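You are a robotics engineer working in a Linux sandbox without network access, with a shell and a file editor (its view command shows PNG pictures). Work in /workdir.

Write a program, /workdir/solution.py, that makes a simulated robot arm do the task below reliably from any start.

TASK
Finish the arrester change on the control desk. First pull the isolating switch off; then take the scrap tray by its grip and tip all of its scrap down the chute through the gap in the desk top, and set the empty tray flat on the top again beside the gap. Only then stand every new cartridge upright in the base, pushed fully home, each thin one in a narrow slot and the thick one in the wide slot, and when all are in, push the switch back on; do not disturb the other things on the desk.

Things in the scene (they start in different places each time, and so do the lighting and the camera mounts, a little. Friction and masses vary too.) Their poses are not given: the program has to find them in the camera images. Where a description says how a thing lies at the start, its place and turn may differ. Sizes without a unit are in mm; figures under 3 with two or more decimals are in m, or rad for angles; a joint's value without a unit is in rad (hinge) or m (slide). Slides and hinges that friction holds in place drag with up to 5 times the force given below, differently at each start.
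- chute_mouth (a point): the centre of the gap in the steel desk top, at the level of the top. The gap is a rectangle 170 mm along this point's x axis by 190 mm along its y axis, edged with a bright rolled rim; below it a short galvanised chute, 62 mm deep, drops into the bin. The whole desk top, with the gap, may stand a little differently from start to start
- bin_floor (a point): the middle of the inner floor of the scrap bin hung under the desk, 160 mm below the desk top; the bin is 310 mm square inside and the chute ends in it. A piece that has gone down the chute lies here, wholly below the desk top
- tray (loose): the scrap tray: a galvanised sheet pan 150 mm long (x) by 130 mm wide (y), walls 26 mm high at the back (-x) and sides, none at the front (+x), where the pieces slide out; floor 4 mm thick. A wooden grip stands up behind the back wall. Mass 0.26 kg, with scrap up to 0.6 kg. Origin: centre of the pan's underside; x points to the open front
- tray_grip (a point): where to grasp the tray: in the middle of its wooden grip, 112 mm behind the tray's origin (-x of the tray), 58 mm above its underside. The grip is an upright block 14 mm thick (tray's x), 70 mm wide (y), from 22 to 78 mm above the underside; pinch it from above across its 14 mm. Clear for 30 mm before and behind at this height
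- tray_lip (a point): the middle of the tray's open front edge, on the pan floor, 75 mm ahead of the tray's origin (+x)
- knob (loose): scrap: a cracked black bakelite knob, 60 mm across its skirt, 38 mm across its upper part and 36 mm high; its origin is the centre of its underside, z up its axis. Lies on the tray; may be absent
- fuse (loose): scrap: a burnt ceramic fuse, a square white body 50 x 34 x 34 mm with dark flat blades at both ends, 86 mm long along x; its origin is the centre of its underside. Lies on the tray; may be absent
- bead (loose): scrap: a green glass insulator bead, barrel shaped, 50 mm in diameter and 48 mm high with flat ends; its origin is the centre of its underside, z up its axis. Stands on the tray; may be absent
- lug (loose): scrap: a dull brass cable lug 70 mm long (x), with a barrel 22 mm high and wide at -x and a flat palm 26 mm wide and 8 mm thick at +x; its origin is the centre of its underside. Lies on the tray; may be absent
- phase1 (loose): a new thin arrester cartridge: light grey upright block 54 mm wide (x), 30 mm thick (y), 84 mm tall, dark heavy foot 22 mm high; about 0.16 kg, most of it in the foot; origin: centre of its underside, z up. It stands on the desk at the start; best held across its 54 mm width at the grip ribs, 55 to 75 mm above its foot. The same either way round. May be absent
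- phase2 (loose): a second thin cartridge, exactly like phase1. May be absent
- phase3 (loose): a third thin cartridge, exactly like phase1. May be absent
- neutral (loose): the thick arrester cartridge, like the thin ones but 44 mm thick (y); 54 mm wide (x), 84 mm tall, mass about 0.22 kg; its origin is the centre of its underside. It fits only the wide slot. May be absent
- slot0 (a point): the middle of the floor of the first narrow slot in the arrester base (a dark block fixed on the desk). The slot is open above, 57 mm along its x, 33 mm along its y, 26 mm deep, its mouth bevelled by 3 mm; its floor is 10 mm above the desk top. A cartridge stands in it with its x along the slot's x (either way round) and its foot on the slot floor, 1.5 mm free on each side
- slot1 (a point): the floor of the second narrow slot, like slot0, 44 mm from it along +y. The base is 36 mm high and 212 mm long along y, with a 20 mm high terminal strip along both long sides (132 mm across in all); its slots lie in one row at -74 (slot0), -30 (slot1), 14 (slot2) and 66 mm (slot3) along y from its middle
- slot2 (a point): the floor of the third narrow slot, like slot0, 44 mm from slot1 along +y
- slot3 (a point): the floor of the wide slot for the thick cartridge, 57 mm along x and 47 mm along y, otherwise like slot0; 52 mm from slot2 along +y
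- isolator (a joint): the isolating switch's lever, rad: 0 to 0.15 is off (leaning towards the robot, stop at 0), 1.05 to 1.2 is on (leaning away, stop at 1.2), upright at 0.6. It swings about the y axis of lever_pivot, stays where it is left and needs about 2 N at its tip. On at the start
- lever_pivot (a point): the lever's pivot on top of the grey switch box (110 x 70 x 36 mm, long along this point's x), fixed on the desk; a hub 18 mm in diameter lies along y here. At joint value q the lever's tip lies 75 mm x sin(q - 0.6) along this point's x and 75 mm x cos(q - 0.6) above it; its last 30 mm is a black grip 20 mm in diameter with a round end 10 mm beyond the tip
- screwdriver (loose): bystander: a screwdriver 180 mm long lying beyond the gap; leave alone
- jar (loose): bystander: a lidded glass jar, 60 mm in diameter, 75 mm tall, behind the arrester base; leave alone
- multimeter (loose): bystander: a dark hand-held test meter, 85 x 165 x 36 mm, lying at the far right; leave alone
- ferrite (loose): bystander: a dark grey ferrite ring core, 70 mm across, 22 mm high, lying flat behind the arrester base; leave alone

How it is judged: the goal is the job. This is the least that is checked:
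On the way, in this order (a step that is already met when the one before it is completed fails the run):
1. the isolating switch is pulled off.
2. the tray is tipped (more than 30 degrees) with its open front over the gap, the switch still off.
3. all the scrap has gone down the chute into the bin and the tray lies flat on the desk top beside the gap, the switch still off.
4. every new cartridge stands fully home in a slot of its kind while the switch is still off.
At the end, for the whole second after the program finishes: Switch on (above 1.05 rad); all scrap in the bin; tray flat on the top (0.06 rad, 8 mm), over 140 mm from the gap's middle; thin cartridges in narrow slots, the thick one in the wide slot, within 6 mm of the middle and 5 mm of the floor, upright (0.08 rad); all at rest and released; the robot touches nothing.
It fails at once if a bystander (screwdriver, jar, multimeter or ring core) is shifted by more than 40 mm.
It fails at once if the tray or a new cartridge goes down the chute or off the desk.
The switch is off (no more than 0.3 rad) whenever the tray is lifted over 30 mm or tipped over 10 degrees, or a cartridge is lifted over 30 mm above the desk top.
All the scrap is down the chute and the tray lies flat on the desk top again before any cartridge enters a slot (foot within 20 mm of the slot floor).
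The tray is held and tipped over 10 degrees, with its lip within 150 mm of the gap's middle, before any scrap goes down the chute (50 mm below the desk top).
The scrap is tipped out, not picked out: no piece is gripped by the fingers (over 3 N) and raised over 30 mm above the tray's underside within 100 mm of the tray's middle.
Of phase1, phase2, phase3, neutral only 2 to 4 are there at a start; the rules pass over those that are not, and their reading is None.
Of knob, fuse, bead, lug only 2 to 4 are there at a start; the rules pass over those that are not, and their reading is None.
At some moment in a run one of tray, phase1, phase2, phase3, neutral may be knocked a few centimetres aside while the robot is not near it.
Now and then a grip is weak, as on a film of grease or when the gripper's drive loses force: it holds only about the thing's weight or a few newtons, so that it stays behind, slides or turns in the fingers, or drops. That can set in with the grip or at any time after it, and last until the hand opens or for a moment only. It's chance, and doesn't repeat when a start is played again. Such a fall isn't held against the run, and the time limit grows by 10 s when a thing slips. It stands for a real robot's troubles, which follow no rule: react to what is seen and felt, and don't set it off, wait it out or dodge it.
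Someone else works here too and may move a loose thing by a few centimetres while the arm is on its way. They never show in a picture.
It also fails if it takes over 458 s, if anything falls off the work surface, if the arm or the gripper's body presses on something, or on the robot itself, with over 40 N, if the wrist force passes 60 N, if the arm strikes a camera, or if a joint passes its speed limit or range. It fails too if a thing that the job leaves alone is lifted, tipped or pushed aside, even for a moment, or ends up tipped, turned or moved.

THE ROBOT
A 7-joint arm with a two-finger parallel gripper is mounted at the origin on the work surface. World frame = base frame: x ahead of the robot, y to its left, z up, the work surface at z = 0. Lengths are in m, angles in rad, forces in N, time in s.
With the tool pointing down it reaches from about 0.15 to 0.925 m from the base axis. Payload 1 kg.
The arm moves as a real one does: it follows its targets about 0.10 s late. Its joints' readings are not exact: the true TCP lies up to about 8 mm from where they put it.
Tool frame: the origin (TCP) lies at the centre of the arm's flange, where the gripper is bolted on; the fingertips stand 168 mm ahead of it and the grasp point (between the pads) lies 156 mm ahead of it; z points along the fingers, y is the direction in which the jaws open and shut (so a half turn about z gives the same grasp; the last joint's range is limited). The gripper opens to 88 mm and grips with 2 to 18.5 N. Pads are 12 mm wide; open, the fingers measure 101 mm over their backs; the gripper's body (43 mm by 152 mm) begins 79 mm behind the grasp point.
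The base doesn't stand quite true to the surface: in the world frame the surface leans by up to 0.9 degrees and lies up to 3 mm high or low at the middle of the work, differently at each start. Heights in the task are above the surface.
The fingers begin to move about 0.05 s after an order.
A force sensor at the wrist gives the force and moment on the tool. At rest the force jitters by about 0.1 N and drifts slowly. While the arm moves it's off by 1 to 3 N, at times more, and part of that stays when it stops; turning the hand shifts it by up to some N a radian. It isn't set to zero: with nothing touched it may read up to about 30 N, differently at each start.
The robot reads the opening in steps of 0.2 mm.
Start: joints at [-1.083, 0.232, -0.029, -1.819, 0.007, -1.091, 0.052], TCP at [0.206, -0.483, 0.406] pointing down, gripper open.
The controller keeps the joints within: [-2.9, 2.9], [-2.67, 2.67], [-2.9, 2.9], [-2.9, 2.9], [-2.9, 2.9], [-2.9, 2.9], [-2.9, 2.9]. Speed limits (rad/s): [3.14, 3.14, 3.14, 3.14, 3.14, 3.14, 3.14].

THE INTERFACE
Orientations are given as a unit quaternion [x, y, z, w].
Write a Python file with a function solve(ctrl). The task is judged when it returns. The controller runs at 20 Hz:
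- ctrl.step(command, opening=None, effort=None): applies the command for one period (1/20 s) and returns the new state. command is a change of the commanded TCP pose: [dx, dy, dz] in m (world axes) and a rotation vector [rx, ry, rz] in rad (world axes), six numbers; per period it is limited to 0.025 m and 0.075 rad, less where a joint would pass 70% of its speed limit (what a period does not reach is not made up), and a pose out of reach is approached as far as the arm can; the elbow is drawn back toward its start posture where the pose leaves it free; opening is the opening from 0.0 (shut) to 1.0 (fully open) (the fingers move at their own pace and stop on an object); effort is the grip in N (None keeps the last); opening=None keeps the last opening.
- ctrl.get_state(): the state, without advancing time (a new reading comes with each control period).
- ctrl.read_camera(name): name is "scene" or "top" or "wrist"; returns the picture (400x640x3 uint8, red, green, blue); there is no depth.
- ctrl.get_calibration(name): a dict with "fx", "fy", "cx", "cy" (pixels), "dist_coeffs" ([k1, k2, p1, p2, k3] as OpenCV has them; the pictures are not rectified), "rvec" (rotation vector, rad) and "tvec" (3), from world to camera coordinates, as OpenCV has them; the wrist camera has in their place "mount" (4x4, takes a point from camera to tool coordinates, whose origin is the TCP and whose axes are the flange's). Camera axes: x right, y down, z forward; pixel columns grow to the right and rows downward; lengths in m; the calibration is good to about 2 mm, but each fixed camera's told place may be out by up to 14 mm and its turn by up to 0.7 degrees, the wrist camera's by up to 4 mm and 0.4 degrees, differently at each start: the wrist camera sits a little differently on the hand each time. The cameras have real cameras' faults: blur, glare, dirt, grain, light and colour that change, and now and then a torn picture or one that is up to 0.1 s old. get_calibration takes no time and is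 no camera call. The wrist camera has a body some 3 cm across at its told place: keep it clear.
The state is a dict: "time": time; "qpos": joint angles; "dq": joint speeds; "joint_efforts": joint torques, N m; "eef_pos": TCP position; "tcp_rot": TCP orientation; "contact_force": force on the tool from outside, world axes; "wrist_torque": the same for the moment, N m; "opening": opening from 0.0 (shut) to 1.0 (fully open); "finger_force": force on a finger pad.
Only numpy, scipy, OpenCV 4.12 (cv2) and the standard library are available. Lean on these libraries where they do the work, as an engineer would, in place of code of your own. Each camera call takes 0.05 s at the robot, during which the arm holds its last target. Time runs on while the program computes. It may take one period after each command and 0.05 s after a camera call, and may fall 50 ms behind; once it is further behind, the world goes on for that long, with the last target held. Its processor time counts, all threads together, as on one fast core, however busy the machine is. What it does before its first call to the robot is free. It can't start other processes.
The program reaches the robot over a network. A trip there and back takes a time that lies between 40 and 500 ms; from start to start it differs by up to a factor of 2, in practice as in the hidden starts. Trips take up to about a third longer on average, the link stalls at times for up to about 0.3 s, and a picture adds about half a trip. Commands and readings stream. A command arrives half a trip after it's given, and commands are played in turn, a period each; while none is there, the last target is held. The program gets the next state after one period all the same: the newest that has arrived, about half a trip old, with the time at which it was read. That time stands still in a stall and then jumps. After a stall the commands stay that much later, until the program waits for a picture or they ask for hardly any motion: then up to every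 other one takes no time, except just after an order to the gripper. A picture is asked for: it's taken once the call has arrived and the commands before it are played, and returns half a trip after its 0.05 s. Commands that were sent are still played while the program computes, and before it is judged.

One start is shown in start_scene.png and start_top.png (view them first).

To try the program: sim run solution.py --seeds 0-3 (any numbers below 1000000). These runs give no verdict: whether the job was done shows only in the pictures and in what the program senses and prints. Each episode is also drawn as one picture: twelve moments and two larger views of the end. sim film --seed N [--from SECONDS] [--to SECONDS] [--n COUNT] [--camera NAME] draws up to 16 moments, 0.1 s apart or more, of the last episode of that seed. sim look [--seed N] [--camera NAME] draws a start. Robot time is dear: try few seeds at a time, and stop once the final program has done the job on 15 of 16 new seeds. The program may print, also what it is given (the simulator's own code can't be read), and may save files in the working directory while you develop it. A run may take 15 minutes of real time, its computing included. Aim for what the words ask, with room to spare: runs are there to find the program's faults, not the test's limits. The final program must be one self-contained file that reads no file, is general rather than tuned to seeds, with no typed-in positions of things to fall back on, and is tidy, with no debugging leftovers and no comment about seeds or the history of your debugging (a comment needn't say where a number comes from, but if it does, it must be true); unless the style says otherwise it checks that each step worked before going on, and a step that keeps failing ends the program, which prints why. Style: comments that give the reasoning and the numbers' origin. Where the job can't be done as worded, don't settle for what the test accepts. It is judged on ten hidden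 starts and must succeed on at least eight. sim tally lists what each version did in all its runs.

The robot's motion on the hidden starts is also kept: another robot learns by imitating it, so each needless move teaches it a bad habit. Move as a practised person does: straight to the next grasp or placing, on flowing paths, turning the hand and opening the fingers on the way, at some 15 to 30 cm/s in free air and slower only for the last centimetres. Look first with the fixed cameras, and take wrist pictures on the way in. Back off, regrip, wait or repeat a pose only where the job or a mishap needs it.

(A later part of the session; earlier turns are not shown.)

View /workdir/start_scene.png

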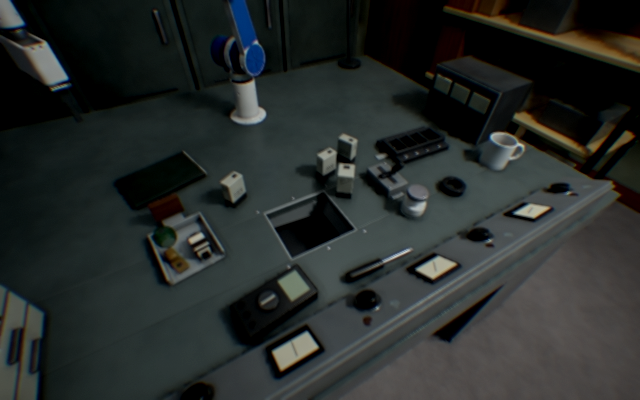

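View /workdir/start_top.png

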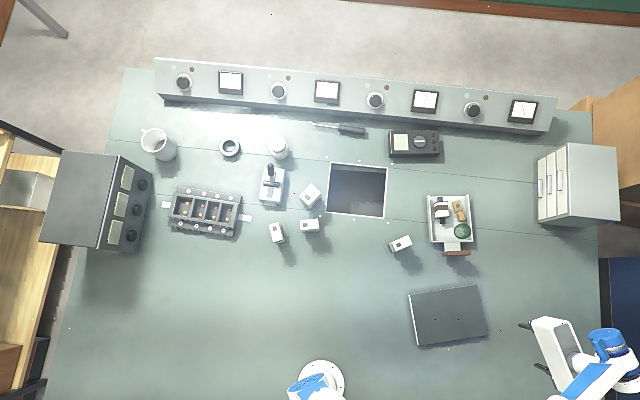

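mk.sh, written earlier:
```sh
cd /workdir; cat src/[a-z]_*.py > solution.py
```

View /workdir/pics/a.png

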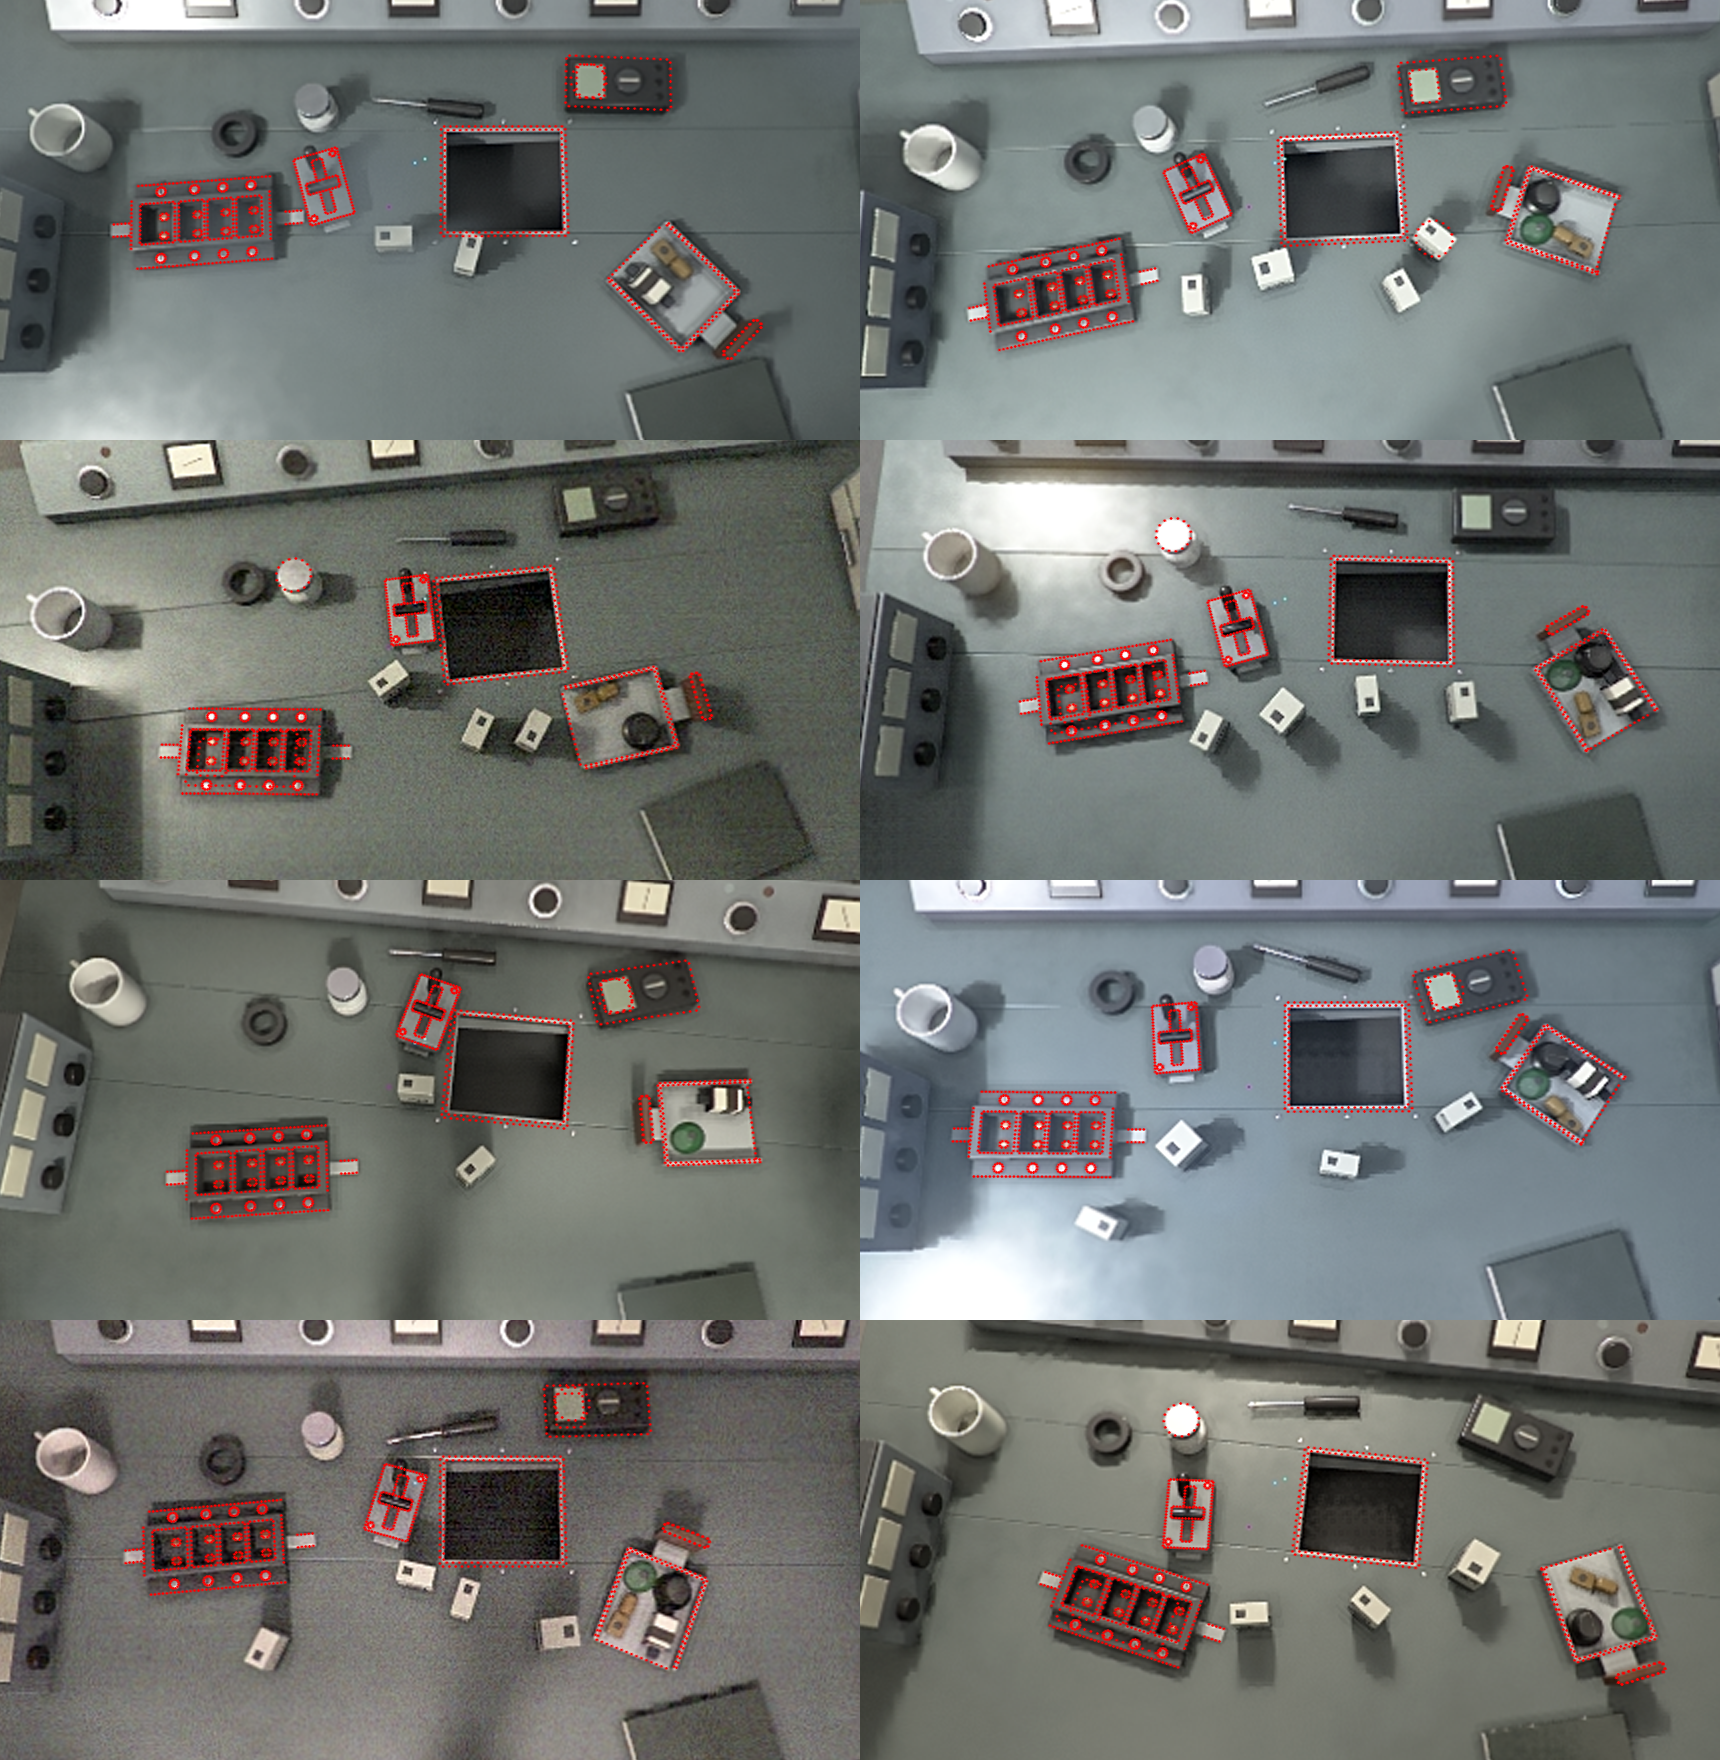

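```bash
cd /workdir; cat > dev/t2.py <<'E'
from t1 import *
N=[2,4,3,4,2,4,4,3,3,2,2,2,2,2,2,2,2,2,4,3,2,3,3,3,0,0]
ims=[]
for s in range(26):
    d=load(s); v=fixed(d,'top'); w=fixed(d,'scene'); t0=time.process_time()
    S=Search(v,(0.28,-0.5),(0.82,0.55),0.003,reach=0.04)
    im=cv2.resize(v.picture,None,fx=2,fy=2,interpolation=cv2.INTER_CUBIC)
    c=[]
    for th,m in CARTRIDGE.items():
        for p in S.peaks(m,np.arange(0,6.28,np.pi/16),8):
            r=refine(v,m,p.pose,(1e-5,1e-5,.1,.003,.003,1e-6),(1.5,)); c.append((r.score,p.score,th,r.pose))
    c.sort(key=lambda a:-a[0]); keep=[]
    for a in c:
        same=[k for k in keep if apart(a[3],k[0][3])<0.03]
        if same: same[0].append(a)
        else: keep.append([a])
    print(s,N[s],' '.join(f"[{k[0][2]} {k[0][0]:.2f}/{k[1][0] if len(k)>1 else 0:.2f} c{k[0][1]:.2f}]"+(' ||' if i+1==N[s] else '') for i,k in enumerate(keep[:N[s]+2])),round(time.process_time()-t0,2))
    for i,k in enumerate(keep[:N[s]+2]): draw(im,v,CARTRIDGE[k[0][2]],k[0][3],2,(255,0,0) if i<N[s] else (0,0,255))
    ims.append(im[200:600,300:1000])
save('a',tile([ims[i] for i in (0,2,6,8,9,11,13,16,18,22,24,25)],3))
E
python3 dev/t2.py
```

View /workdir/pics/a.png

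```text
0 2 [30 0.93/0.00 c0.86] [30 0.89/0.45 c0.90] || [44 0.66/0.00 c0.58] [44 0.56/0.00 c0.62] 0.42
1 4 [44 0.94/0.00 c0.87] [30 0.92/0.74 c0.88] [30 0.87/0.48 c0.87] [30 0.80/0.44 c0.90] || [44 0.65/0.00 c0.67] [44 0.53/0.00 c0.69] 0.39
2 3 [30 0.93/0.57 c0.83] [30 0.93/0.55 c0.83] [30 0.76/0.45 c0.83] || [30 0.62/0.60 c0.65] [30 0.60/0.45 c0.62] 0.39
3 4 [44 0.96/0.63 c0.87] [30 0.95/0.00 c0.87] [30 0.91/0.53 c0.87] [30 0.68/0.55 c0.89] || [44 0.61/0.00 c0.63] [44 0.57/0.00 c0.58] 0.34
4 2 [30 0.95/0.00 c0.89] [30 0.89/0.49 c0.88] || [30 0.63/0.49 c0.59] [44 0.62/0.00 c0.63] 0.27
5 4 [30 0.94/0.00 c0.88] [30 0.91/0.00 c0.86] [44 0.80/0.64 c0.94] [30 0.75/0.00 c0.89] || [30 0.66/0.00 c0.65] [44 0.56/0.00 c0.66] 0.3
6 4 [30 0.92/0.65 c0.85] [30 0.91/0.00 c0.81] [30 0.84/0.48 c0.85] [44 0.77/0.54 c0.81] || [44 0.53/0.00 c0.56] [30 0.51/0.00 c0.56] 0.29
7 3 [30 0.96/0.00 c0.88] [44 0.81/0.59 c0.89] [30 0.74/0.56 c0.85] || [30 0.60/0.59 c0.65] [44 0.59/0.00 c0.65] 0.36
8 3 [30 0.95/0.00 c0.86] [30 0.89/0.00 c0.86] [30 0.84/0.00 c0.84] || [44 0.57/0.00 c0.69] [44 0.52/0.00 c0.64] 0.36
9 2 [44 0.87/0.58 c0.80] [30 0.82/0.47 c0.72] || [30 0.58/0.00 c0.51] [44 0.54/0.00 c0.54] 0.27
10 2 [44 0.95/0.00 c0.88] [30 0.75/0.00 c0.86] || [44 0.63/0.00 c0.63] [44 0.53/0.00 c0.62] 0.32
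11 2 [44 0.85/0.62 c0.69] [30 0.79/0.00 c0.70] || [44 0.60/0.00 c0.55] [44 0.52/0.00 c0.52] 0.38
12 2 [30 0.95/0.00 c0.89] [30 0.70/0.43 c0.85] || [30 0.59/0.00 c0.59] [30 0.56/0.00 c0.62] 0.38
13 2 [30 0.88/0.52 c0.86] [44 0.59/0.42 c0.82] || [44 0.53/0.39 c0.55] [44 0.49/0.00 c0.51] 0.31
14 2 [30 0.96/0.00 c0.86] [30 0.88/0.56 c0.85] || [30 0.62/0.00 c0.63] [44 0.57/0.00 c0.57] 0.26
15 2 [44 0.96/0.67 c0.90] [30 0.89/0.49 c0.89] || [44 0.58/0.55 c0.63] [30 0.57/0.46 c0.65] 0.37
16 2 [30 0.89/0.65 c0.83] [30 0.86/0.00 c0.86] || [44 0.53/0.00 c0.68] [44 0.49/0.00 c0.53] 0.3
17 2 [44 0.96/0.64 c0.90] [30 0.73/0.44 c0.86] || [44 0.61/0.57 c0.65] [30 0.61/0.61 c0.73] 0.31
18 4 [30 0.86/0.00 c0.86] [30 0.86/0.00 c0.82] [44 0.86/0.00 c0.75] [30 0.78/0.54 c0.70] || [44 0.67/0.63 c0.66] [44 0.66/0.57 c0.63] 0.38
19 3 [30 0.95/0.59 c0.90] [44 0.90/0.63 c0.86] [44 0.65/0.60 c0.63] || [44 0.62/0.48 c0.59] [30 0.61/0.00 c0.83] 0.33
20 2 [30 0.87/0.48 c0.82] [44 0.81/0.78 c0.86] || [30 0.60/0.00 c0.57] [44 0.58/0.00 c0.61] 0.36
21 3 [30 0.97/0.00 c0.92] [30 0.96/0.00 c0.90] [30 0.84/0.65 c0.86] || [44 0.61/0.00 c0.66] [44 0.59/0.00 c0.71] 0.26
22 3 [30 0.87/0.00 c0.81] [44 0.80/0.60 c0.93] [30 0.74/0.00 c0.85] || [30 0.60/0.00 c0.59] [44 0.53/0.00 c0.67] 0.35
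23 3 [44 0.96/0.00 c0.88] [30 0.91/0.45 c0.86] [30 0.70/0.00 c0.64] || [44 0.69/0.65 c0.68] [30 0.69/0.56 c0.89] 0.37
24 0 [44 0.94/0.78 c0.87] [30 0.77/0.00 c0.88] 0.28
25 0 [44 0.93/0.63 c0.85] [30 0.86/0.00 c0.84] 0.39
```

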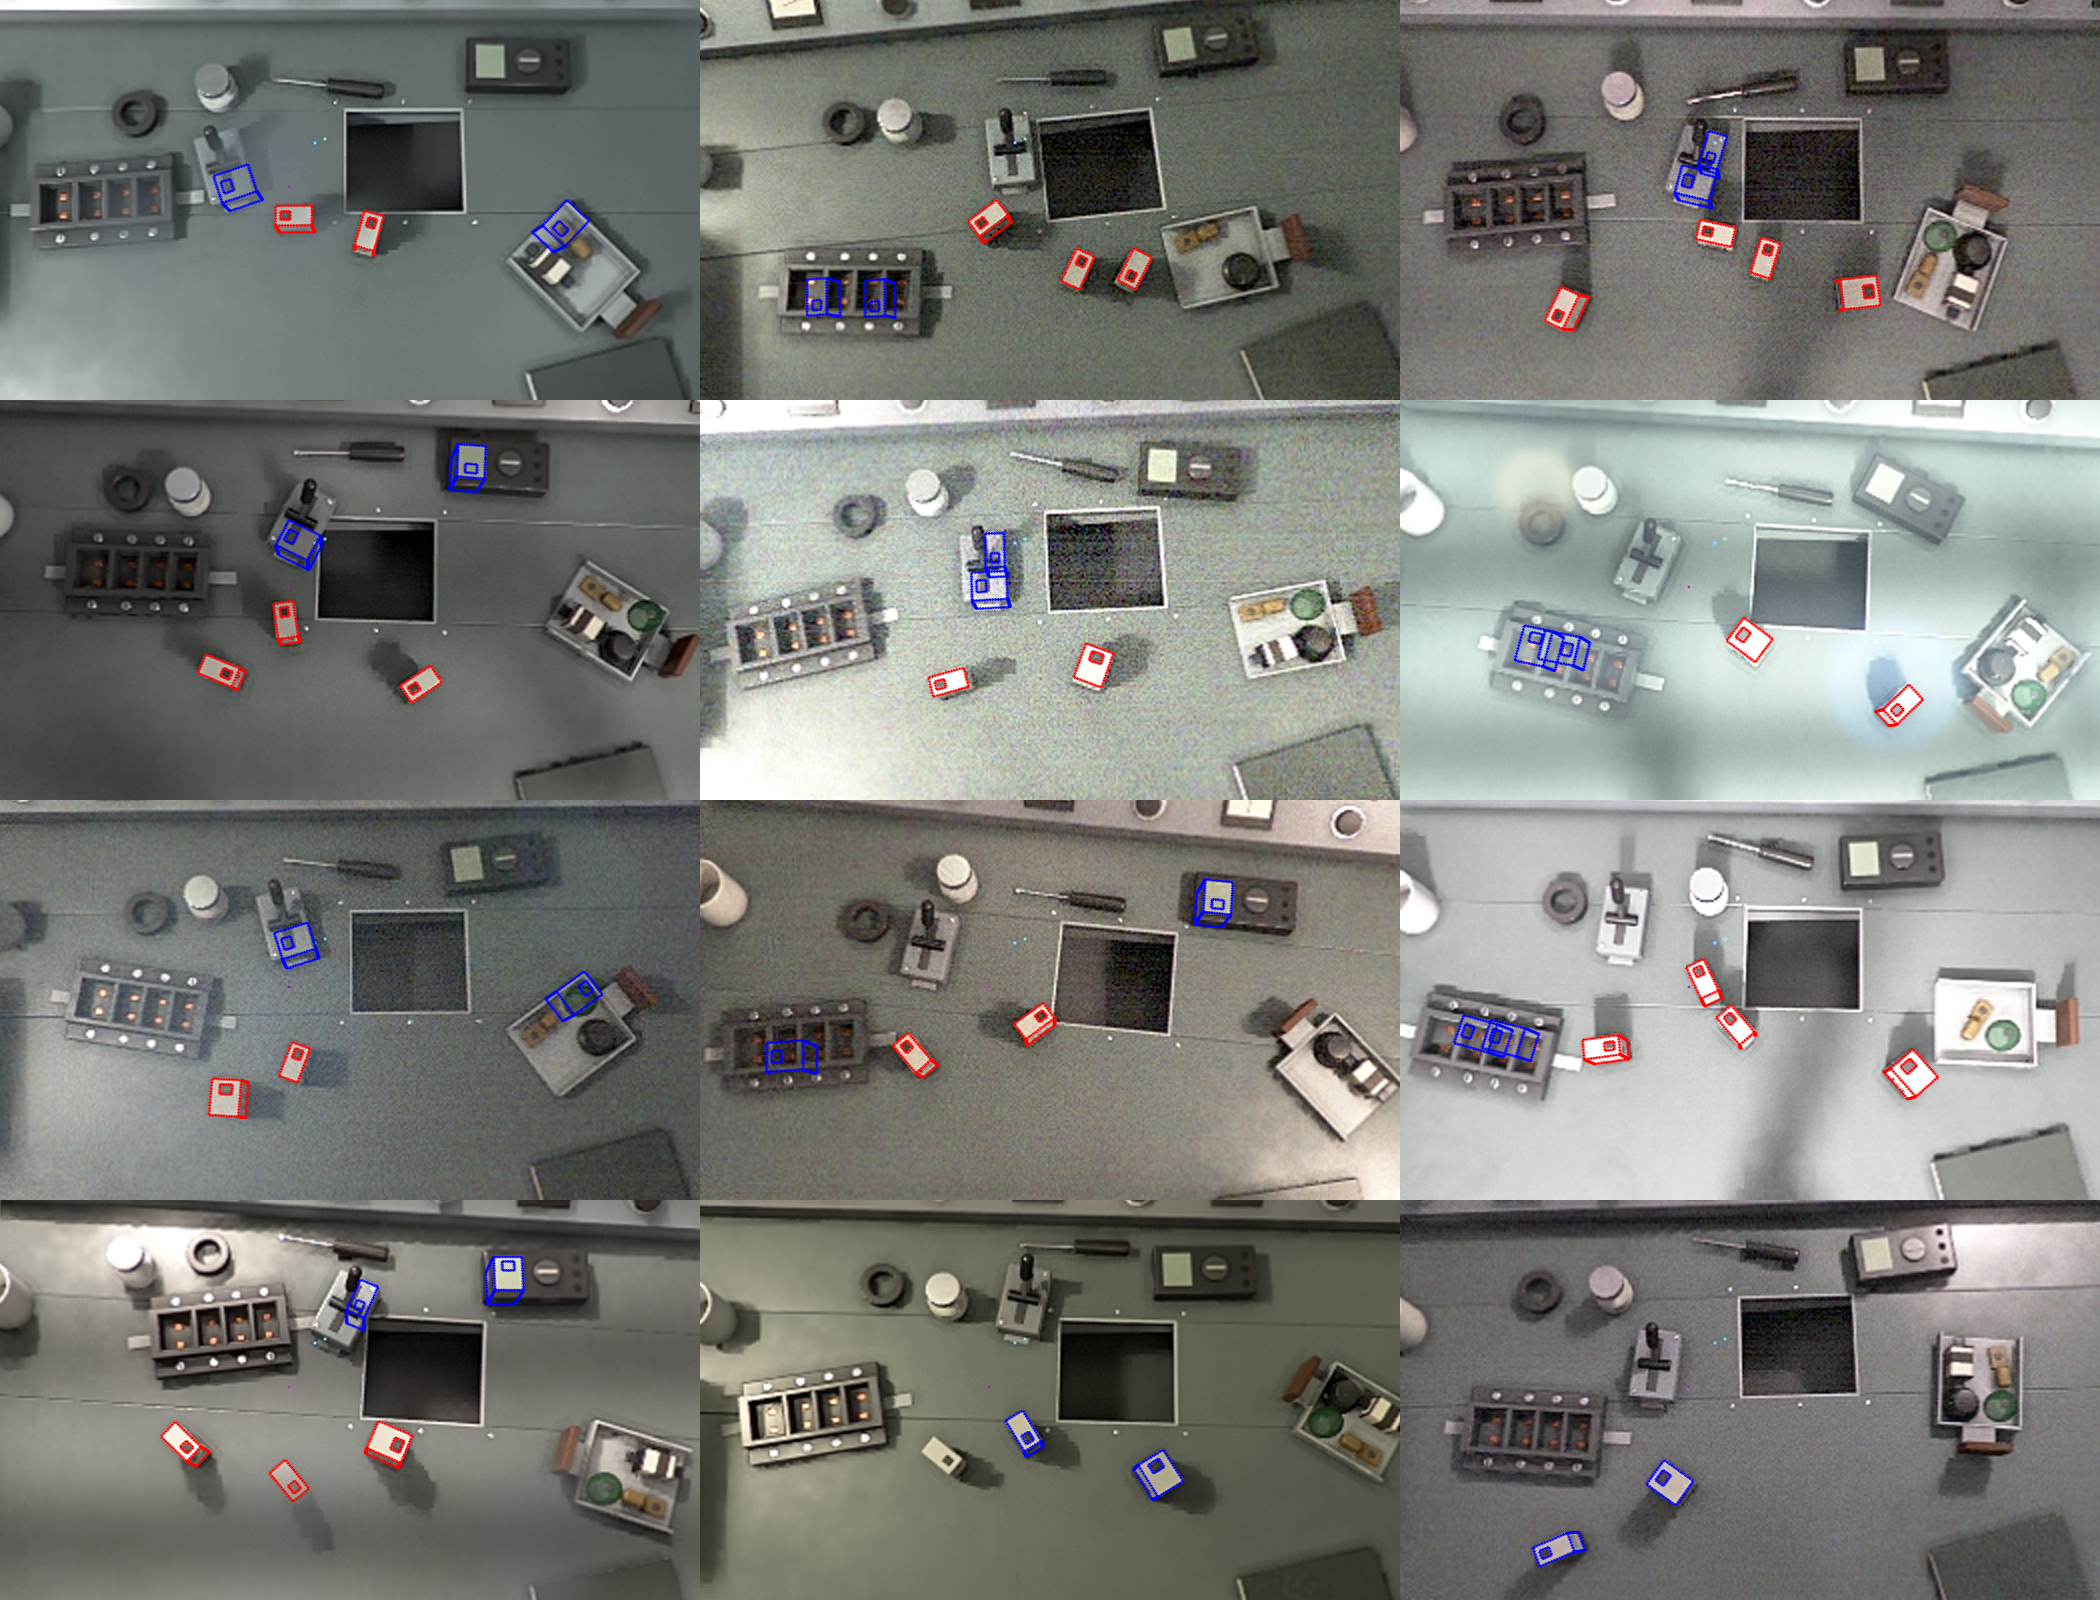

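```bash
cd /workdir; cat > src/d_arm.py <<'E'

# -------------------------------------------------------------------------------- arm
# The hand's frame sits at the grasp point with z up along the fingers, x towards the wrist
# camera and y across the jaws. A stance is (x, y, z, yaw, pitch, roll) of that frame; its
# yaw is not wrapped, because the last joint cannot turn without end.

PERIOD = 0.05
STROKE = 88 * MM
FINGERTIP = 12 * MM                   # below the grasp point
FLANGE_TO_HAND = rigid(np.pi * X, 156 * MM * Z)
FREE, NEAR, CONTACT = 0.27, 0.12, 0.035         # m/s: in free air, beside things, on to things
TURN_RADIUS = 0.21                    # a turn counts as a path at this radius: 1.3 rad/s in free air
SMOOTHING = np.hanning(11)[1:-1] / 5  # 0.45 s of smoothing rounds a corner by about a centimetre
FIRM = 18.5


def stance_pose(stance):
    T = np.eye(4)
    T[:3, :3] = Rotation.from_euler("ZYX", stance[3:]).as_matrix()
    T[:3, 3] = stance[:3]
    return T


def stance_of(T, near_yaw):
    yaw, pitch, roll = Rotation.from_matrix(T[:3, :3]).as_euler("ZYX")
    return np.r_[T[:3, 3], near_yaw + wrap(yaw - near_yaw), pitch, roll]


def upright(point, yaw):
    return np.r_[point, yaw, 0, 0]


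def raised(stance, height):
    return stance + np.r_[0, 0, height, 0, 0, 0]


def wrist_turn(point, yaw):
    """The last joint's angle with the hand pointing down, good to about 0.1 rad."""
    return np.arctan2(point[1], point[0]) - yaw + 0.1


def reachable_yaws(point, yaw, period=np.pi):
    """The yaws that give the same grasp and keep the last joint inside its 2.9 rad."""
    yaws = wrap(yaw, period) + period * np.arange(-2, 3)
    return yaws[np.abs(wrist_turn(point, yaws)) < 2.65]


def finger_blocks(opening):
    return [block(0, side * (opening / MM / 2 + thick / 2), z0, z1, wide, thick + 1)
            for side in (-1, 1) for z0, z1, wide, thick in ((-13, 32, 14, 8), (32, 79, 18, 16))]


class Arm:
    """Streams smooth paths to the robot and takes pictures."""

    def __init__(self, ctrl):
        self.ctrl = ctrl
        self.calibration = {name: ctrl.get_calibration(name) for name in ("top", "wrist")}
        self.top_camera = inv(rigid(self.calibration["top"]["rvec"], self.calibration["top"]["tvec"]))
        self.wrist_camera = inv(FLANGE_TO_HAND) @ self.calibration["wrist"]["mount"]
        self.state = ctrl.get_state()
        self.stance = stance_of(self.hand, 0.0)
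        self.order = {}               # gripper order to go out with the next command

    @property
    def hand(self):
        """The hand's pose as last reported."""
        return rigid(Rotation.from_quat(self.state["tcp_rot"]).as_rotvec(), self.state["eef_pos"]) @ FLANGE_TO_HAND

    @property
    def opening(self):
        return self.state["opening"] * STROKE

    @property
    def force(self):
        return np.array(self.state["contact_force"])

    def send(self, stance):
        old, new = (stance_pose(s) @ inv(FLANGE_TO_HAND) for s in (self.stance, stance))
        turn = Rotation.from_matrix(new[:3, :3] @ old[:3, :3].T).as_rotvec()
        self.state = self.ctrl.step(np.r_[new[:3, 3] - old[:3, 3], turn], **self.order)
        self.stance, self.order = stance, {}

    def hold(self, periods):
        for _ in range(periods):
            self.send(self.stance)

    def jaws(self, opening, effort=FIRM):
        self.order = {"opening": min(1.0, opening / STROKE), "effort": effort}

    def follow(self, path, alarm=None, opening=None):
        """Runs through (stance, speed) waypoints without stopping; a third entry sets the jaws'
        opening on getting there. Brakes and returns False as soon as `alarm()` is true."""
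        stances = np.array([self.stance] + [w[0] for w in path])
        legs = np.diff(stances, axis=0)
        lengths = np.maximum(np.linalg.norm(legs[:, :3], axis=1), TURN_RADIUS * np.linalg.norm(legs[:, 3:], axis=1))
        times = np.r_[0, np.cumsum(lengths / [w[1] for w in path] + 1e-6)]
        ticks = np.arange(1, np.ceil(times[-1] / PERIOD) + len(SMOOTHING)) * PERIOD
        lead = np.arange(1 - len(SMOOTHING), 0) * PERIOD + PERIOD
        smooth = np.column_stack([np.convolve(np.interp(np.r_[lead, ticks], times, column), SMOOTHING, "valid")
                                  for column in stances.T])
        orders = {int(t / PERIOD) + len(SMOOTHING) // 2: w[2] for t, w in zip(times[1:], path) if len(w) > 2}
        for tick, stance in enumerate(smooth):
            if tick in orders:
                self.jaws(orders[tick])
            pace = stance - self.stance
            self.send(stance)
            if alarm and alarm():
                for share in (0.6, 0.3, 0.1):
                    self.send(self.stance + share * pace)
                return False
        return True

    def look(self, settle=3):
        """A wrist picture. The arm trails by 0.1 s and a picture may be 0.1 s old, hence the settling."""
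        self.hold(settle)
        picture = self.ctrl.read_camera("wrist")
        self.state = self.ctrl.get_state()
        hand = self.hand
        view = View(cv2.medianBlur(picture, 3), self.calibration["wrist"], hand @ self.wrist_camera)  # drops stuck pixels
        view.blocked = [(hand, b) for b in finger_blocks(self.opening)]
        return view

    def look_from_top(self):
        picture = self.ctrl.read_camera("top")
        self.state = self.ctrl.get_state()
        return View(picture, self.calibration["top"], self.top_camera)

E
python3 - <<'E'
import re
p='/workdir/src/c_vision.py'; t=open(p).read()
t=t.replace('''        # The median removes stuck pixels; logarithms make contrast independent of the lighting.
        picture = cv2.undistort(cv2.medianBlur(picture, 3) if calibration.get("mount") is not None else picture,
                                self.K, np.asarray(calibration["dist_coeffs"], float))
        self.picture = picture
''','''        self.picture = cv2.undistort(picture, self.K, np.asarray(calibration["dist_coeffs"], float))
        # Logarithms make contrast independent of the lighting.
''').replace('cv2.split(picture.astype','cv2.split(self.picture.astype').replace('> 0.12 *','> 0.18 *')
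open(p,'w').write(t)
E
cat > src/e_job.py <<'E'

# -------------------------------------------------------------------------------- job

class Cartridge:
    def __init__(self, thickness, where):
        self.thickness, self.pose = thickness, where
        self.slot = None

    @property
    def model(self):
        return CARTRIDGE[self.thickness]


def distance_to(T, box, points):
    """How far points are from a box, seen from above."""
    local = apply(inv(pose(*T[:3, 3], yaw_of(T))), points)[..., :2]
    return np.linalg.norm(np.maximum(np.maximum(box[0, :2] - local, local - box[1, :2]), 0), axis=-1)


def spread(box, pitch):
    """Points across the underside of a box."""
    xs, ys = (np.linspace(a, b, int(np.ceil((b - a) / pitch)) + 1) for a, b in box.T[:2])
    return np.array([(x, y, box[0, 2]) for x in xs for y in ys])


def arch(heights):
    """The lowest outline without dips that stays above all the heights."""
    n = len(heights)
    result = np.array(heights)
    for i, j in itertools.combinations(range(n), 2):
        result[i:j + 1] = np.maximum(result[i:j + 1], np.linspace(heights[i], heights[j], j - i + 1))
    return result


FINGERTIPS = spread(block(0, 0, -12, 0, 12, 101), 0.03)
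TRAY_UNDERSIDE = np.vstack([spread(block(0, 0, 0, 26, 150, 130), 0.03), spread(block(-100, 0, 0, 26, 50, 70), 0.03)])
GAP_BOX = block(0, 0, 0, 0, 170, 190)
BASE_BOX = block(0, 0, 0, 36, 132, 212)
TRAY_BOX = block(0, 0, 0, 26, 150, 130)
GRIP_BOX = block(-112, 0, 0, 78, 14, 70)
SWITCH_BOX = block(0, 0, 0, 36, 110, 70)
LEVER_BOX = block(0, 0, 0, 115, 106, 20)


class Job:
    def __init__(self, ctrl):
        self.arm = Arm(ctrl)

    def survey(self):
        view = self.arm.look_from_top()
        search = Search(view, (0.3, -0.55), (0.82, 0.55), 0.004)
        found = []
        for model, yaws in ((GAP, np.arange(-2, 3) * 0.05), (BASE, np.arange(-8, 9) * 0.06),
                            (SWITCH, np.arange(-6, 7) * 0.1), (TRAY, np.arange(72) * np.pi / 36)):
            found.append(best_of([refine(view, model, p.pose, FLAT, (2, 1.5)) for p in search.peaks(model, yaws, 2, 0.05)]))
        log("survey", [round(m.score, 2) for m in found])
        self.gap, self.base, self.switch, self.tray = (m.pose for m in found)
        self.cartridges = self.find_cartridges(view)

    def find_cartridges(self, view):
        search = Search(view, (0.28, -0.5), (self.gap[0, 3] + 0.08, 0.55), 0.003, self.gap[2, 3], reach=0.04)
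        taken = [(self.base, BASE_BOX), (self.switch, SWITCH_BOX), (self.tray, TRAY_BOX), (self.gap, GAP_BOX)]
        hits = [(p, thickness) for thickness, model in CARTRIDGE.items()
                for p in search.peaks(model, np.arange(32) * np.pi / 16, 12) if p.score > 0.6]
        found = []
        for peak, thickness in sorted(hits, key=lambda h: -h[0].score):
            if (min(distance_to(T, box, peak.pose[:3, 3]) for T, box in taken) > 0.008
                    and all(apart(peak.pose, c.pose) > 0.03 for c in found)):
                found.append(Cartridge(thickness, peak.pose))
                log("cartridge", thickness, round(peak.score, 2), show(peak.pose))
        return found

    def obstacles(self, without=None):
        boxes = [(self.base, BASE_BOX), (self.switch, SWITCH_BOX), (self.switch, LEVER_BOX)]
        if without != "tray":
            boxes += [(self.tray, TRAY_BOX), (self.tray, GRIP_BOX)]
        return boxes + [(c.pose, block(0, 0, 0, 84, 54, c.thickness)) for c in self.cartridges if c is not without]

    def clear_heights(self, stances, body, without, margin=0.02, headroom=0.022):
        """For each stance, the lowest height of the hand at which `body` clears everything."""
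        turns = Rotation.from_euler("ZYX", stances[:, 3:]).as_matrix()
        offsets = np.einsum("sij,pj->spi", turns, body)
        points = stances[:, None, :3] + offsets
        tops = np.full(points.shape[:2], self.gap[2, 3])
        for T, box in self.obstacles(without):
            tops = np.where(distance_to(T, box, points) < margin, np.maximum(tops, T[2, 3] + box[1, 2]), tops)
        return (tops - offsets[..., 2]).max(1) + headroom

    def route(self, goal, body=FINGERTIPS, without=None, rise=0.0, speed=FREE, start=None, bulge=0.0, opening=None):
        start = self.arm.stance if start is None else start
        share = np.linspace(0, 1, 21)[:, None]
        stances = start + share * (goal - start)
        middle = (start[:2] + goal[:2]) / 2
        stances[:, :2] -= 4 * share * (1 - share) * bulge * middle / np.linalg.norm(middle)
        heights = self.clear_heights(stances, body, without)
        heights[0] = max(heights[0], start[2] + rise)
        heights[-1] = max(heights[-1], goal[2])
        stances[:, 2] = arch(heights)
        first = (stances[0], min(speed, 0.18)) + (() if opening is None else (opening,))
        return [first] + [(s, speed) for s in stances[1:]] + [(goal, min(speed, 0.18))]

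    def nearest_yaw(self, point, yaw):
        return min(reachable_yaws(point, yaw), key=lambda y: abs(y - self.arm.stance[3]))

    def find(self, view, model, near, radius, turn, cell):
        search = Search(view, near[:2, 3] - radius, near[:2, 3] + radius, cell, near[2, 3],
                        reach=np.linalg.norm(model.points[:, :2], axis=1).max())
        step = 1.5 * cell / (search.border * cell)
        peaks = search.peaks(model, yaw_of(near) + np.arange(-turn, turn + step, step), 2, 0.015)
        return best_of([refine(view, model, p.pose, STANDING, (8, 4, 2)) for p in peaks])

    def lever_angle(self, view):
        def ball(angle):
            centre = apply(self.switch, lever_tip(angle))
            sight = view.camera[:3, 3] - centre
            return rigid(Rotation.align_vectors([sight], [Z])[0].as_rotvec(), centre)

        angles = np.arange(LEVER_OFF - 0.04, LEVER_ON + 0.06, 0.04)
        scores = [view.score(BALL, ball(a), 4) for a in angles]
        match = best_of([refine(view, BALL, ball(a), (1e-5, 1e-5, 1e-5, 0.004, 0.004, 0.002), (5, 2))
                         for a in angles[np.argsort(scores)[-3:]]])
        ray = view.project(match.pose[None, :3, 3])
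        angles = np.arange(LEVER_OFF - 0.15, LEVER_ON + 0.15, 0.005)
        misses = np.linalg.norm(view.project(apply(self.switch, [lever_tip(a) for a in angles])) - ray, axis=1)
        log("lever", round(angles[misses.argmin()], 3), round(match.score, 2), round(misses.min(), 1))
        return angles[misses.argmin()]

    def throw_switch(self, start, end, first):
        arm = self.arm
        yaw = self.nearest_yaw(self.switch[:3, 3], yaw_of(self.switch))
        arm.follow(self.route(upright(apply(self.switch, lever_tip(start)) + 0.05 * Z, yaw), rise=0.0 if first else 0.03, opening=0.05))
        view = arm.look()
        match = self.find(view, SWITCH, self.switch, 0.035, 0.12, 0.002)
        shift = match.pose[:3, 3] - self.switch[:3, 3]
        log("switch", round(match.score, 2), show(match.pose), np.round(shift * 1e3, 1))
        if first:
            for T in [self.gap, self.base, self.tray, arm.top_camera] + [c.pose for c in self.cartridges]:
                T[:3, 3] += shift
        self.switch = match.pose
        angle = self.lever_angle(view)
        yaw = self.nearest_yaw(self.switch[:3, 3], yaw_of(self.switch))
        arc = [upright(apply(self.switch, lever_tip(a)) + 0.001 * Z, yaw) for a in np.linspace(angle, end, 13)]
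        arm.follow([(raised(arc[0], 0.03), NEAR), (arc[0], NEAR)])
        arm.jaws(0)
        arm.hold(6)
        arm.follow([(s, 0.09) for s in arc[1:-1]] + [(arc[-1], CONTACT)])
        arm.hold(1)
        arm.jaws(0.05)
        self.lever_angle(arm.look(4))

    def empty_tray(self):
        arm = self.arm
        height = 0.048
        options = []
        for heading, sides in ((np.pi / 2, (-1,)), (0.0, (-1, 1))):
            for side in sides:
                end = heading + yaw_of(self.gap) + side * np.pi / 2
                for yaw in reachable_yaws(apply(self.tray, GRIP_X * X), yaw_of(self.tray) + side * np.pi / 2, 2 * np.pi):
                    options.append((abs(yaw - end) + 0.3 * abs(yaw - arm.stance[3]) + (2 if heading == 0 else 0), heading, side, yaw))
        _, heading, side, yaw = min(options)
        grasp = pose(GRIP_X, 0, height, side * np.pi / 2)
        arm.follow(self.route(raised(stance_of(self.tray @ grasp, yaw), 0.072), rise=0.03, opening=0.05))
        view = arm.look()
        match = self.find(view, TRAY, self.tray, 0.06, 0.4, 0.003)
        log("tray", round(match.score, 2), show(match.pose), np.round((match.pose - self.tray)[:3, 3] * 1e3, 1), heading, side)
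        self.tray = pose(*match.pose[:3, 3], yaw_of(match.pose))
        at = stance_of(self.tray @ grasp, yaw)
        arm.follow([(raised(at, 0.052), NEAR), (raised(at, 0.01), NEAR), (at, 0.06)])
        arm.jaws(0)
        arm.hold(8)
        body = apply(inv(grasp), TRAY_UNDERSIDE)
        reach = GAP_SIZE[0 if heading == 0 else 1] / 2
        lip = self.gap @ pose(yaw=heading) @ pose(-reach + 0.04)
        end = heading + yaw_of(self.gap) + side * np.pi / 2
        tilts = np.radians(np.arange(0, 53, 4))
        pour = np.array([stance_of(lip @ rigid(t * Y) @ pose(-LIP_X) @ grasp, end) for t in tilts])
        pour[:, 2] = np.maximum(self.clear_heights(pour, body, "tray", 0.03), pour[:, 2] + np.interp(tilts, (0, 0.3), (0.055, 0.02)))
        arm.follow(self.route(pour[0], body, "tray", rise=0.055, speed=0.17) + [(s, 0.1) for s in pour[1:]])
        arm.look(6)
        spots = []
        for x, y in itertools.product(np.arange(-0.16, -0.06, 0.02), np.arange(-0.4, -0.19, 0.02)):
            T = self.gap @ pose(x, y, 0, heading)
            T[2, 3] = self.tray[2, 3]
            room = min(distance_to(O, box, apply(T, TRAY_UNDERSIDE)).min() for O, box in self.obstacles("tray") + [(self.gap, GAP_BOX)])
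            spots.append((np.hypot(x, y) + 10 * max(0, 0.045 - room), x, y, T))
        self.tray = min(spots)[3]
        down = stance_of(self.tray @ grasp, end)
        arm.follow(self.route(raised(down, 0.05), body, "tray", speed=0.22) + [(raised(down, 0.01), NEAR), (raised(down, -0.001), CONTACT)])
        arm.hold(2)
        arm.jaws(0.05)
        arm.look(3)

    def seat(self, cartridge):
        arm = self.arm
        height = 0.065
        free = [s for s in range(4) if (s == WIDE_SLOT) == (cartridge.thickness == THICK) and all(c.slot != s for c in self.cartridges)]
        slot = pose(0, SLOT_Y[free[-1]] * MM, SLOT_FLOOR)
        point, target = cartridge.pose[:3, 3], (self.base @ slot)[:3, 3]
        _, yaw, end = min((abs(a - arm.stance[3]) + abs(a - b), a, b) for a in reachable_yaws(point, yaw_of(cartridge.pose) + np.pi / 2)
                          for b in reachable_yaws(target, yaw_of(self.base) + np.pi / 2))
        arm.follow(self.route(upright(point + 0.125 * Z, yaw), rise=0.04, opening=STROKE))
        view = arm.look()
        match, thickness = max(((self.find(view, CARTRIDGE[t], cartridge.pose, 0.06, np.pi, 0.002), t) for t in (cartridge.thickness,)), key=lambda m: m[0].score)
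        log("pick", thickness, round(match.score, 2), show(match.pose), np.round((match.pose - cartridge.pose)[:3, 3] * 1e3, 1))
        cartridge.pose = match.pose
        yaw += wrap(yaw_of(match.pose) + np.pi / 2 - yaw, np.pi)
        at = upright(apply(match.pose, height * Z), yaw)
        arm.jaws(0.076)
        arm.follow([(raised(at, 0.045), NEAR), (at, NEAR)])
        arm.jaws(0)
        arm.hold(6)
        held = pose(0, 0, -height, yaw_of(match.pose) - yaw)
        body = apply(held, spread(block(0, 0, 0, 84, 54, thickness), 0.03))
        hover = upright(target + (height + 0.055) * Z, end)
        for bulge in np.arange(0, 0.2, 0.03):
            path = self.route(hover, body, cartridge, rise=0.04, bulge=bulge)
            room = distance_to(self.gap, GAP_BOX, np.array([w[0][:3] for w in path]))
            if room.min() > min(0.06, room[0] - 0.005):
                break
        arm.follow(path)
        view = arm.look()
        hand = arm.hand
        match = refine(view, cartridge.model, hand @ held, (0.02, 0.005, 0.005, 0.003, 0.003, 0.003), (14, 8, 4, 2))
        held = inv(hand) @ match.pose
        log("held", round(match.score, 2), show(held), round(arm.opening * 1e3, 1))
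        cartridge.pose = match.pose
        view.blocked += [(c.pose, block(0, 0, -1, 85, 56, c.thickness + 2)) for c in self.cartridges]
        match = self.find(view, BASE, self.base, 0.02, 0.05, 0.002)
        log("base", round(match.score, 2), show(match.pose), np.round((match.pose - self.base)[:3, 3] * 1e3, 1))
        self.base = match.pose
        home = self.base @ slot @ pose(yaw=np.pi * round((yaw_of(cartridge.pose) - yaw_of(self.base)) / np.pi))
        at = stance_of(home @ inv(held), end)
        before = arm.force
        arm.follow([(raised(at, 0.038), NEAR), (raised(at, 0.02), 0.06), (raised(at, 0.005), 0.06), (raised(at, -0.001), CONTACT)])
        view = arm.look(2)
        match = refine(view, cartridge.model, arm.hand @ held, (0.02, 0.005, 0.005, 0.003, 0.003, 0.003), (8, 4, 2))
        log("seated", round(match.score, 2), show(inv(home) @ match.pose), np.round(arm.force - before, 1))
        cartridge.pose, cartridge.slot = home, free[-1]
        arm.jaws(0.076)
        arm.hold(3)

    def run(self):
        self.survey()
        self.arm.look(0)
        self.throw_switch(LEVER_ON, LEVER_OFF, True)
        self.empty_tray()
        while (left := [c for c in self.cartridges if c.slot is None]):
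            self.seat(min(left, key=lambda c: np.linalg.norm(c.pose[:2, 3] - self.arm.stance[:2])))
        self.throw_switch(LEVER_OFF, LEVER_ON, False)
        self.arm.follow([(raised(self.arm.stance, 0.06), 0.18)])


def solve(ctrl):
    try:
        Job(ctrl).run()
    except Failure as failure:
        print("Stopped:", failure)
E
python3 - <<'E'
p='/workdir/src/c_vision.py'; t=open(p).read()
t=t.replace('def score(self, model, T):','def score(self, model, T, play=0.7):').replace('np.array([-0.7, 0, 0.7])','np.linspace(-play, play, 2 * int(play) + 3)')
open(p,'w').write(t)
p='/workdir/src/b_models.py'; t=open(p).read()
i=t.index('def lever_model'); j=t.index('GRIP_X, LIP_X')
t=t[:i]+t[j:]
t=t.replace('JAR = Model(disc(0, 0, 75, 27, LIGHTER, sides=16), [block(0, 0, 0, 75, 60, 60)], spacing=10)\n','BALL = Model(disc(0, 0, 0, 10, DARKER, sides=24))\n')
open(p,'w').write(t)
E
cat > dev/wrap.py <<'E'

# ---- development wrapper
import pickle, time as _time, traceback
_REC={'steps':[],'pics':[],'log':[]}
_NOW=[0.0]
def log(*a):
    s=f'{_NOW[0]:5.1f} #{len(_REC["pics"])-1} '+' '.join(str(x) for x in a); print(s); _REC['log'].append(s)
def show(T): return f'{np.round(T[:3,3]*1e3,1)} {np.round(Rotation.from_matrix(T[:3,:3]).as_euler("ZYX",degrees=True),1)}'
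class _Ctrl:
    def __init__(s,c): s.c=c
    def get_calibration(s,n): return s.c.get_calibration(n)
    def get_state(s): return s.c.get_state()
    def step(s,cmd,opening=None,effort=None):
        st=s.c.step(cmd,opening,effort); _NOW[0]=st['time']; _REC['steps'].append((np.array(cmd),opening,effort,st)); return st
    def read_camera(s,n):
        im=s.c.read_camera(n); st=s.c.get_state(); _NOW[0]=st['time']; _REC['pics'].append((n,im,st,len(_REC['steps']))); return im
_solve=solve
def solve(ctrl):
    np.set_printoptions(suppress=True,linewidth=200,legacy='1.25')
    _REC['cal']={n:ctrl.get_calibration(n) for n in ('scene','top','wrist')}
    try: _solve(_Ctrl(ctrl))
    except Exception: print(traceback.format_exc())
    _REC['end']={n:ctrl.read_camera(n) for n in ('top',)}
    key='%d'%(_time.time()*1e6); pickle.dump(_REC,open('/workdir/data/run_%s.pkl'%key,'wb')); print('KEY',key)
E
cat > dev/go.sh <<'E'
cd /workdir; sh dev/mk.sh; cat solution.py $2 dev/wrap.py > dev/try.py
sim run dev/try.py --seeds $1 > dev/last.log; cat dev/last.log >> dev/all.log
python3 - <<'P'
import re,os
t=open('/workdir/dev/last.log').read()
for blk in re.split(r'(?m)^(?=seed \d+:)',t):
    m=re.match(r'seed (\d+):.*?KEY (\d+)',blk,re.S)
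    if m: os.rename(f'/workdir/data/run_{m[2]}.pkl',f'/workdir/data/r{m[1]}.pkl')
P
cat dev/last.log
E
time sh dev/go.sh 3
```

```text
seed 3: ran (71.94 s, 0.84 s of it while the program computed)
  peaks (forces smoothed over 0.04 s; joint_speed as a share of its limit): {'wrist_N': 49.3, 'joint_speed': 0.48}; upsets: ['phase1 was moved 25 mm at 4.2 s', 'neutral knocked at 39.1 s']
  printed:
      0.5 #0 survey [0.93, 0.79, 0.84, 0.84]
      0.5 #0 cartridge 30 0.89 [415. 193.  -0.] [157.5   0.    0. ]
      0.5 #0 cartridge 30 0.88 [ 466. -185.   -0.] [0. 0. 0.]
      0.5 #0 cartridge 44 0.88 [445.  82.  -0.] [135.   0.   0.]
      0.5 #0 cartridge 30 0.87 [472. -44.  -0.] [-180.    0.    0.]
      5.6 #2 switch 0.83 [580.6 162.2   4.9] [16.  -0.6 -0. ] [1.5 3.7 4.9]
      5.6 #2 lever 1.195 0.98 0.4
      9.3 #3 lever 0.095 0.73 4.2
     12.6 #4 tray 0.95 [ 491.5 -392.9    1.6] [-149.7    0.5    1.1] [-5.3  2.9 -3.2] 1.5707963267948966 -1
     26.9 #7 pick 30 0.76 [ 462.1 -179.6   -2.5] [ 5.6 -0.1  0. ] [-5.4  1.7 -7.4]
     31.9 #8 held 0.92 [  0.5   0.9 -59.7] [90.1 -1.3  1.7] 54.0
     31.9 #8 base 0.79 [478.1 358.3   5. ] [10.2 -0.   0.7] [-0.3  0.6  0.1]
     34.1 #9 seated 0.54 [14.1  7.1 23. ] [-0.1 -2.8  5.5] [-5.2 -2.7 39.6]
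     36.6 #10 pick 30 0.75 [402.9 218.5   2.9] [155.5   1.7  -1.9] [-13.5  21.8  -2. ]
     40.4 #11 held 0.93 [ -2.6   0.6 -65.3] [-90.3   0.8  -2.4] 54.0
     40.4 #11 base 0.84 [477.4 358.3   5.6] [10.3 -0.   0.1] [-0.7  0.   0.6]
     42.5 #12 seated 0.95 [-0.5 -0.   1.1] [-0.2  0.1 -0.5] [-0.8 -0.7  7.6]
     45.1 #13 pick 44 0.19 [459.7 150.   -5.7] [138.9   0.   -0. ] [ 13.2  64.3 -10.5]
     49.7 #14 held 0.36 [  6.4   9.4 -69.4] [-89.9   6.8   2.6] 0.4
     49.7 #14 base 0.73 [477.9 358.3   5.9] [10.  -1.5 -0. ] [0.5 0.  0.2]
     52.0 #15 seated 0.3 [-3.   4.4  1.5] [-0.   1.3  2.7] [-0.4  0.2 -0.4]
     55.5 #16 pick 30 0.76 [470.5 -37.5   1.2] [-173.7    0.7   -1. ] [-3.   2.9 -3.7]
     60.0 #17 held 0.95 [ -0.8   1.  -63.5] [-89.9   1.4  -1.7] 54.0
     60.0 #17 base 0.86 [475.8 358.3   3.6] [10.9  1.4  0. ] [-2.1 -0.  -2.2]
     62.3 #18 seated 0.98 [-1.1 -0.   3.4] [-0.2  0.3 -0.8] [-3.  -1.2 13.9]
     65.4 #19 switch 0.76 [580.1 162.7   5.1] [16.  -1.7  0. ] [-0.5  0.5  0.2]
     65.4 #19 lever 0.12 0.72 0.9
     69.0 #20 lever 1.205 0.86 1.6
    KEY 1799219857259570
seed 3 drawn, picture: /workdir/pics/film_28_3.png
1 run

real	3m0.679s
user	0m0.081s
sys	0m0.040s
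```

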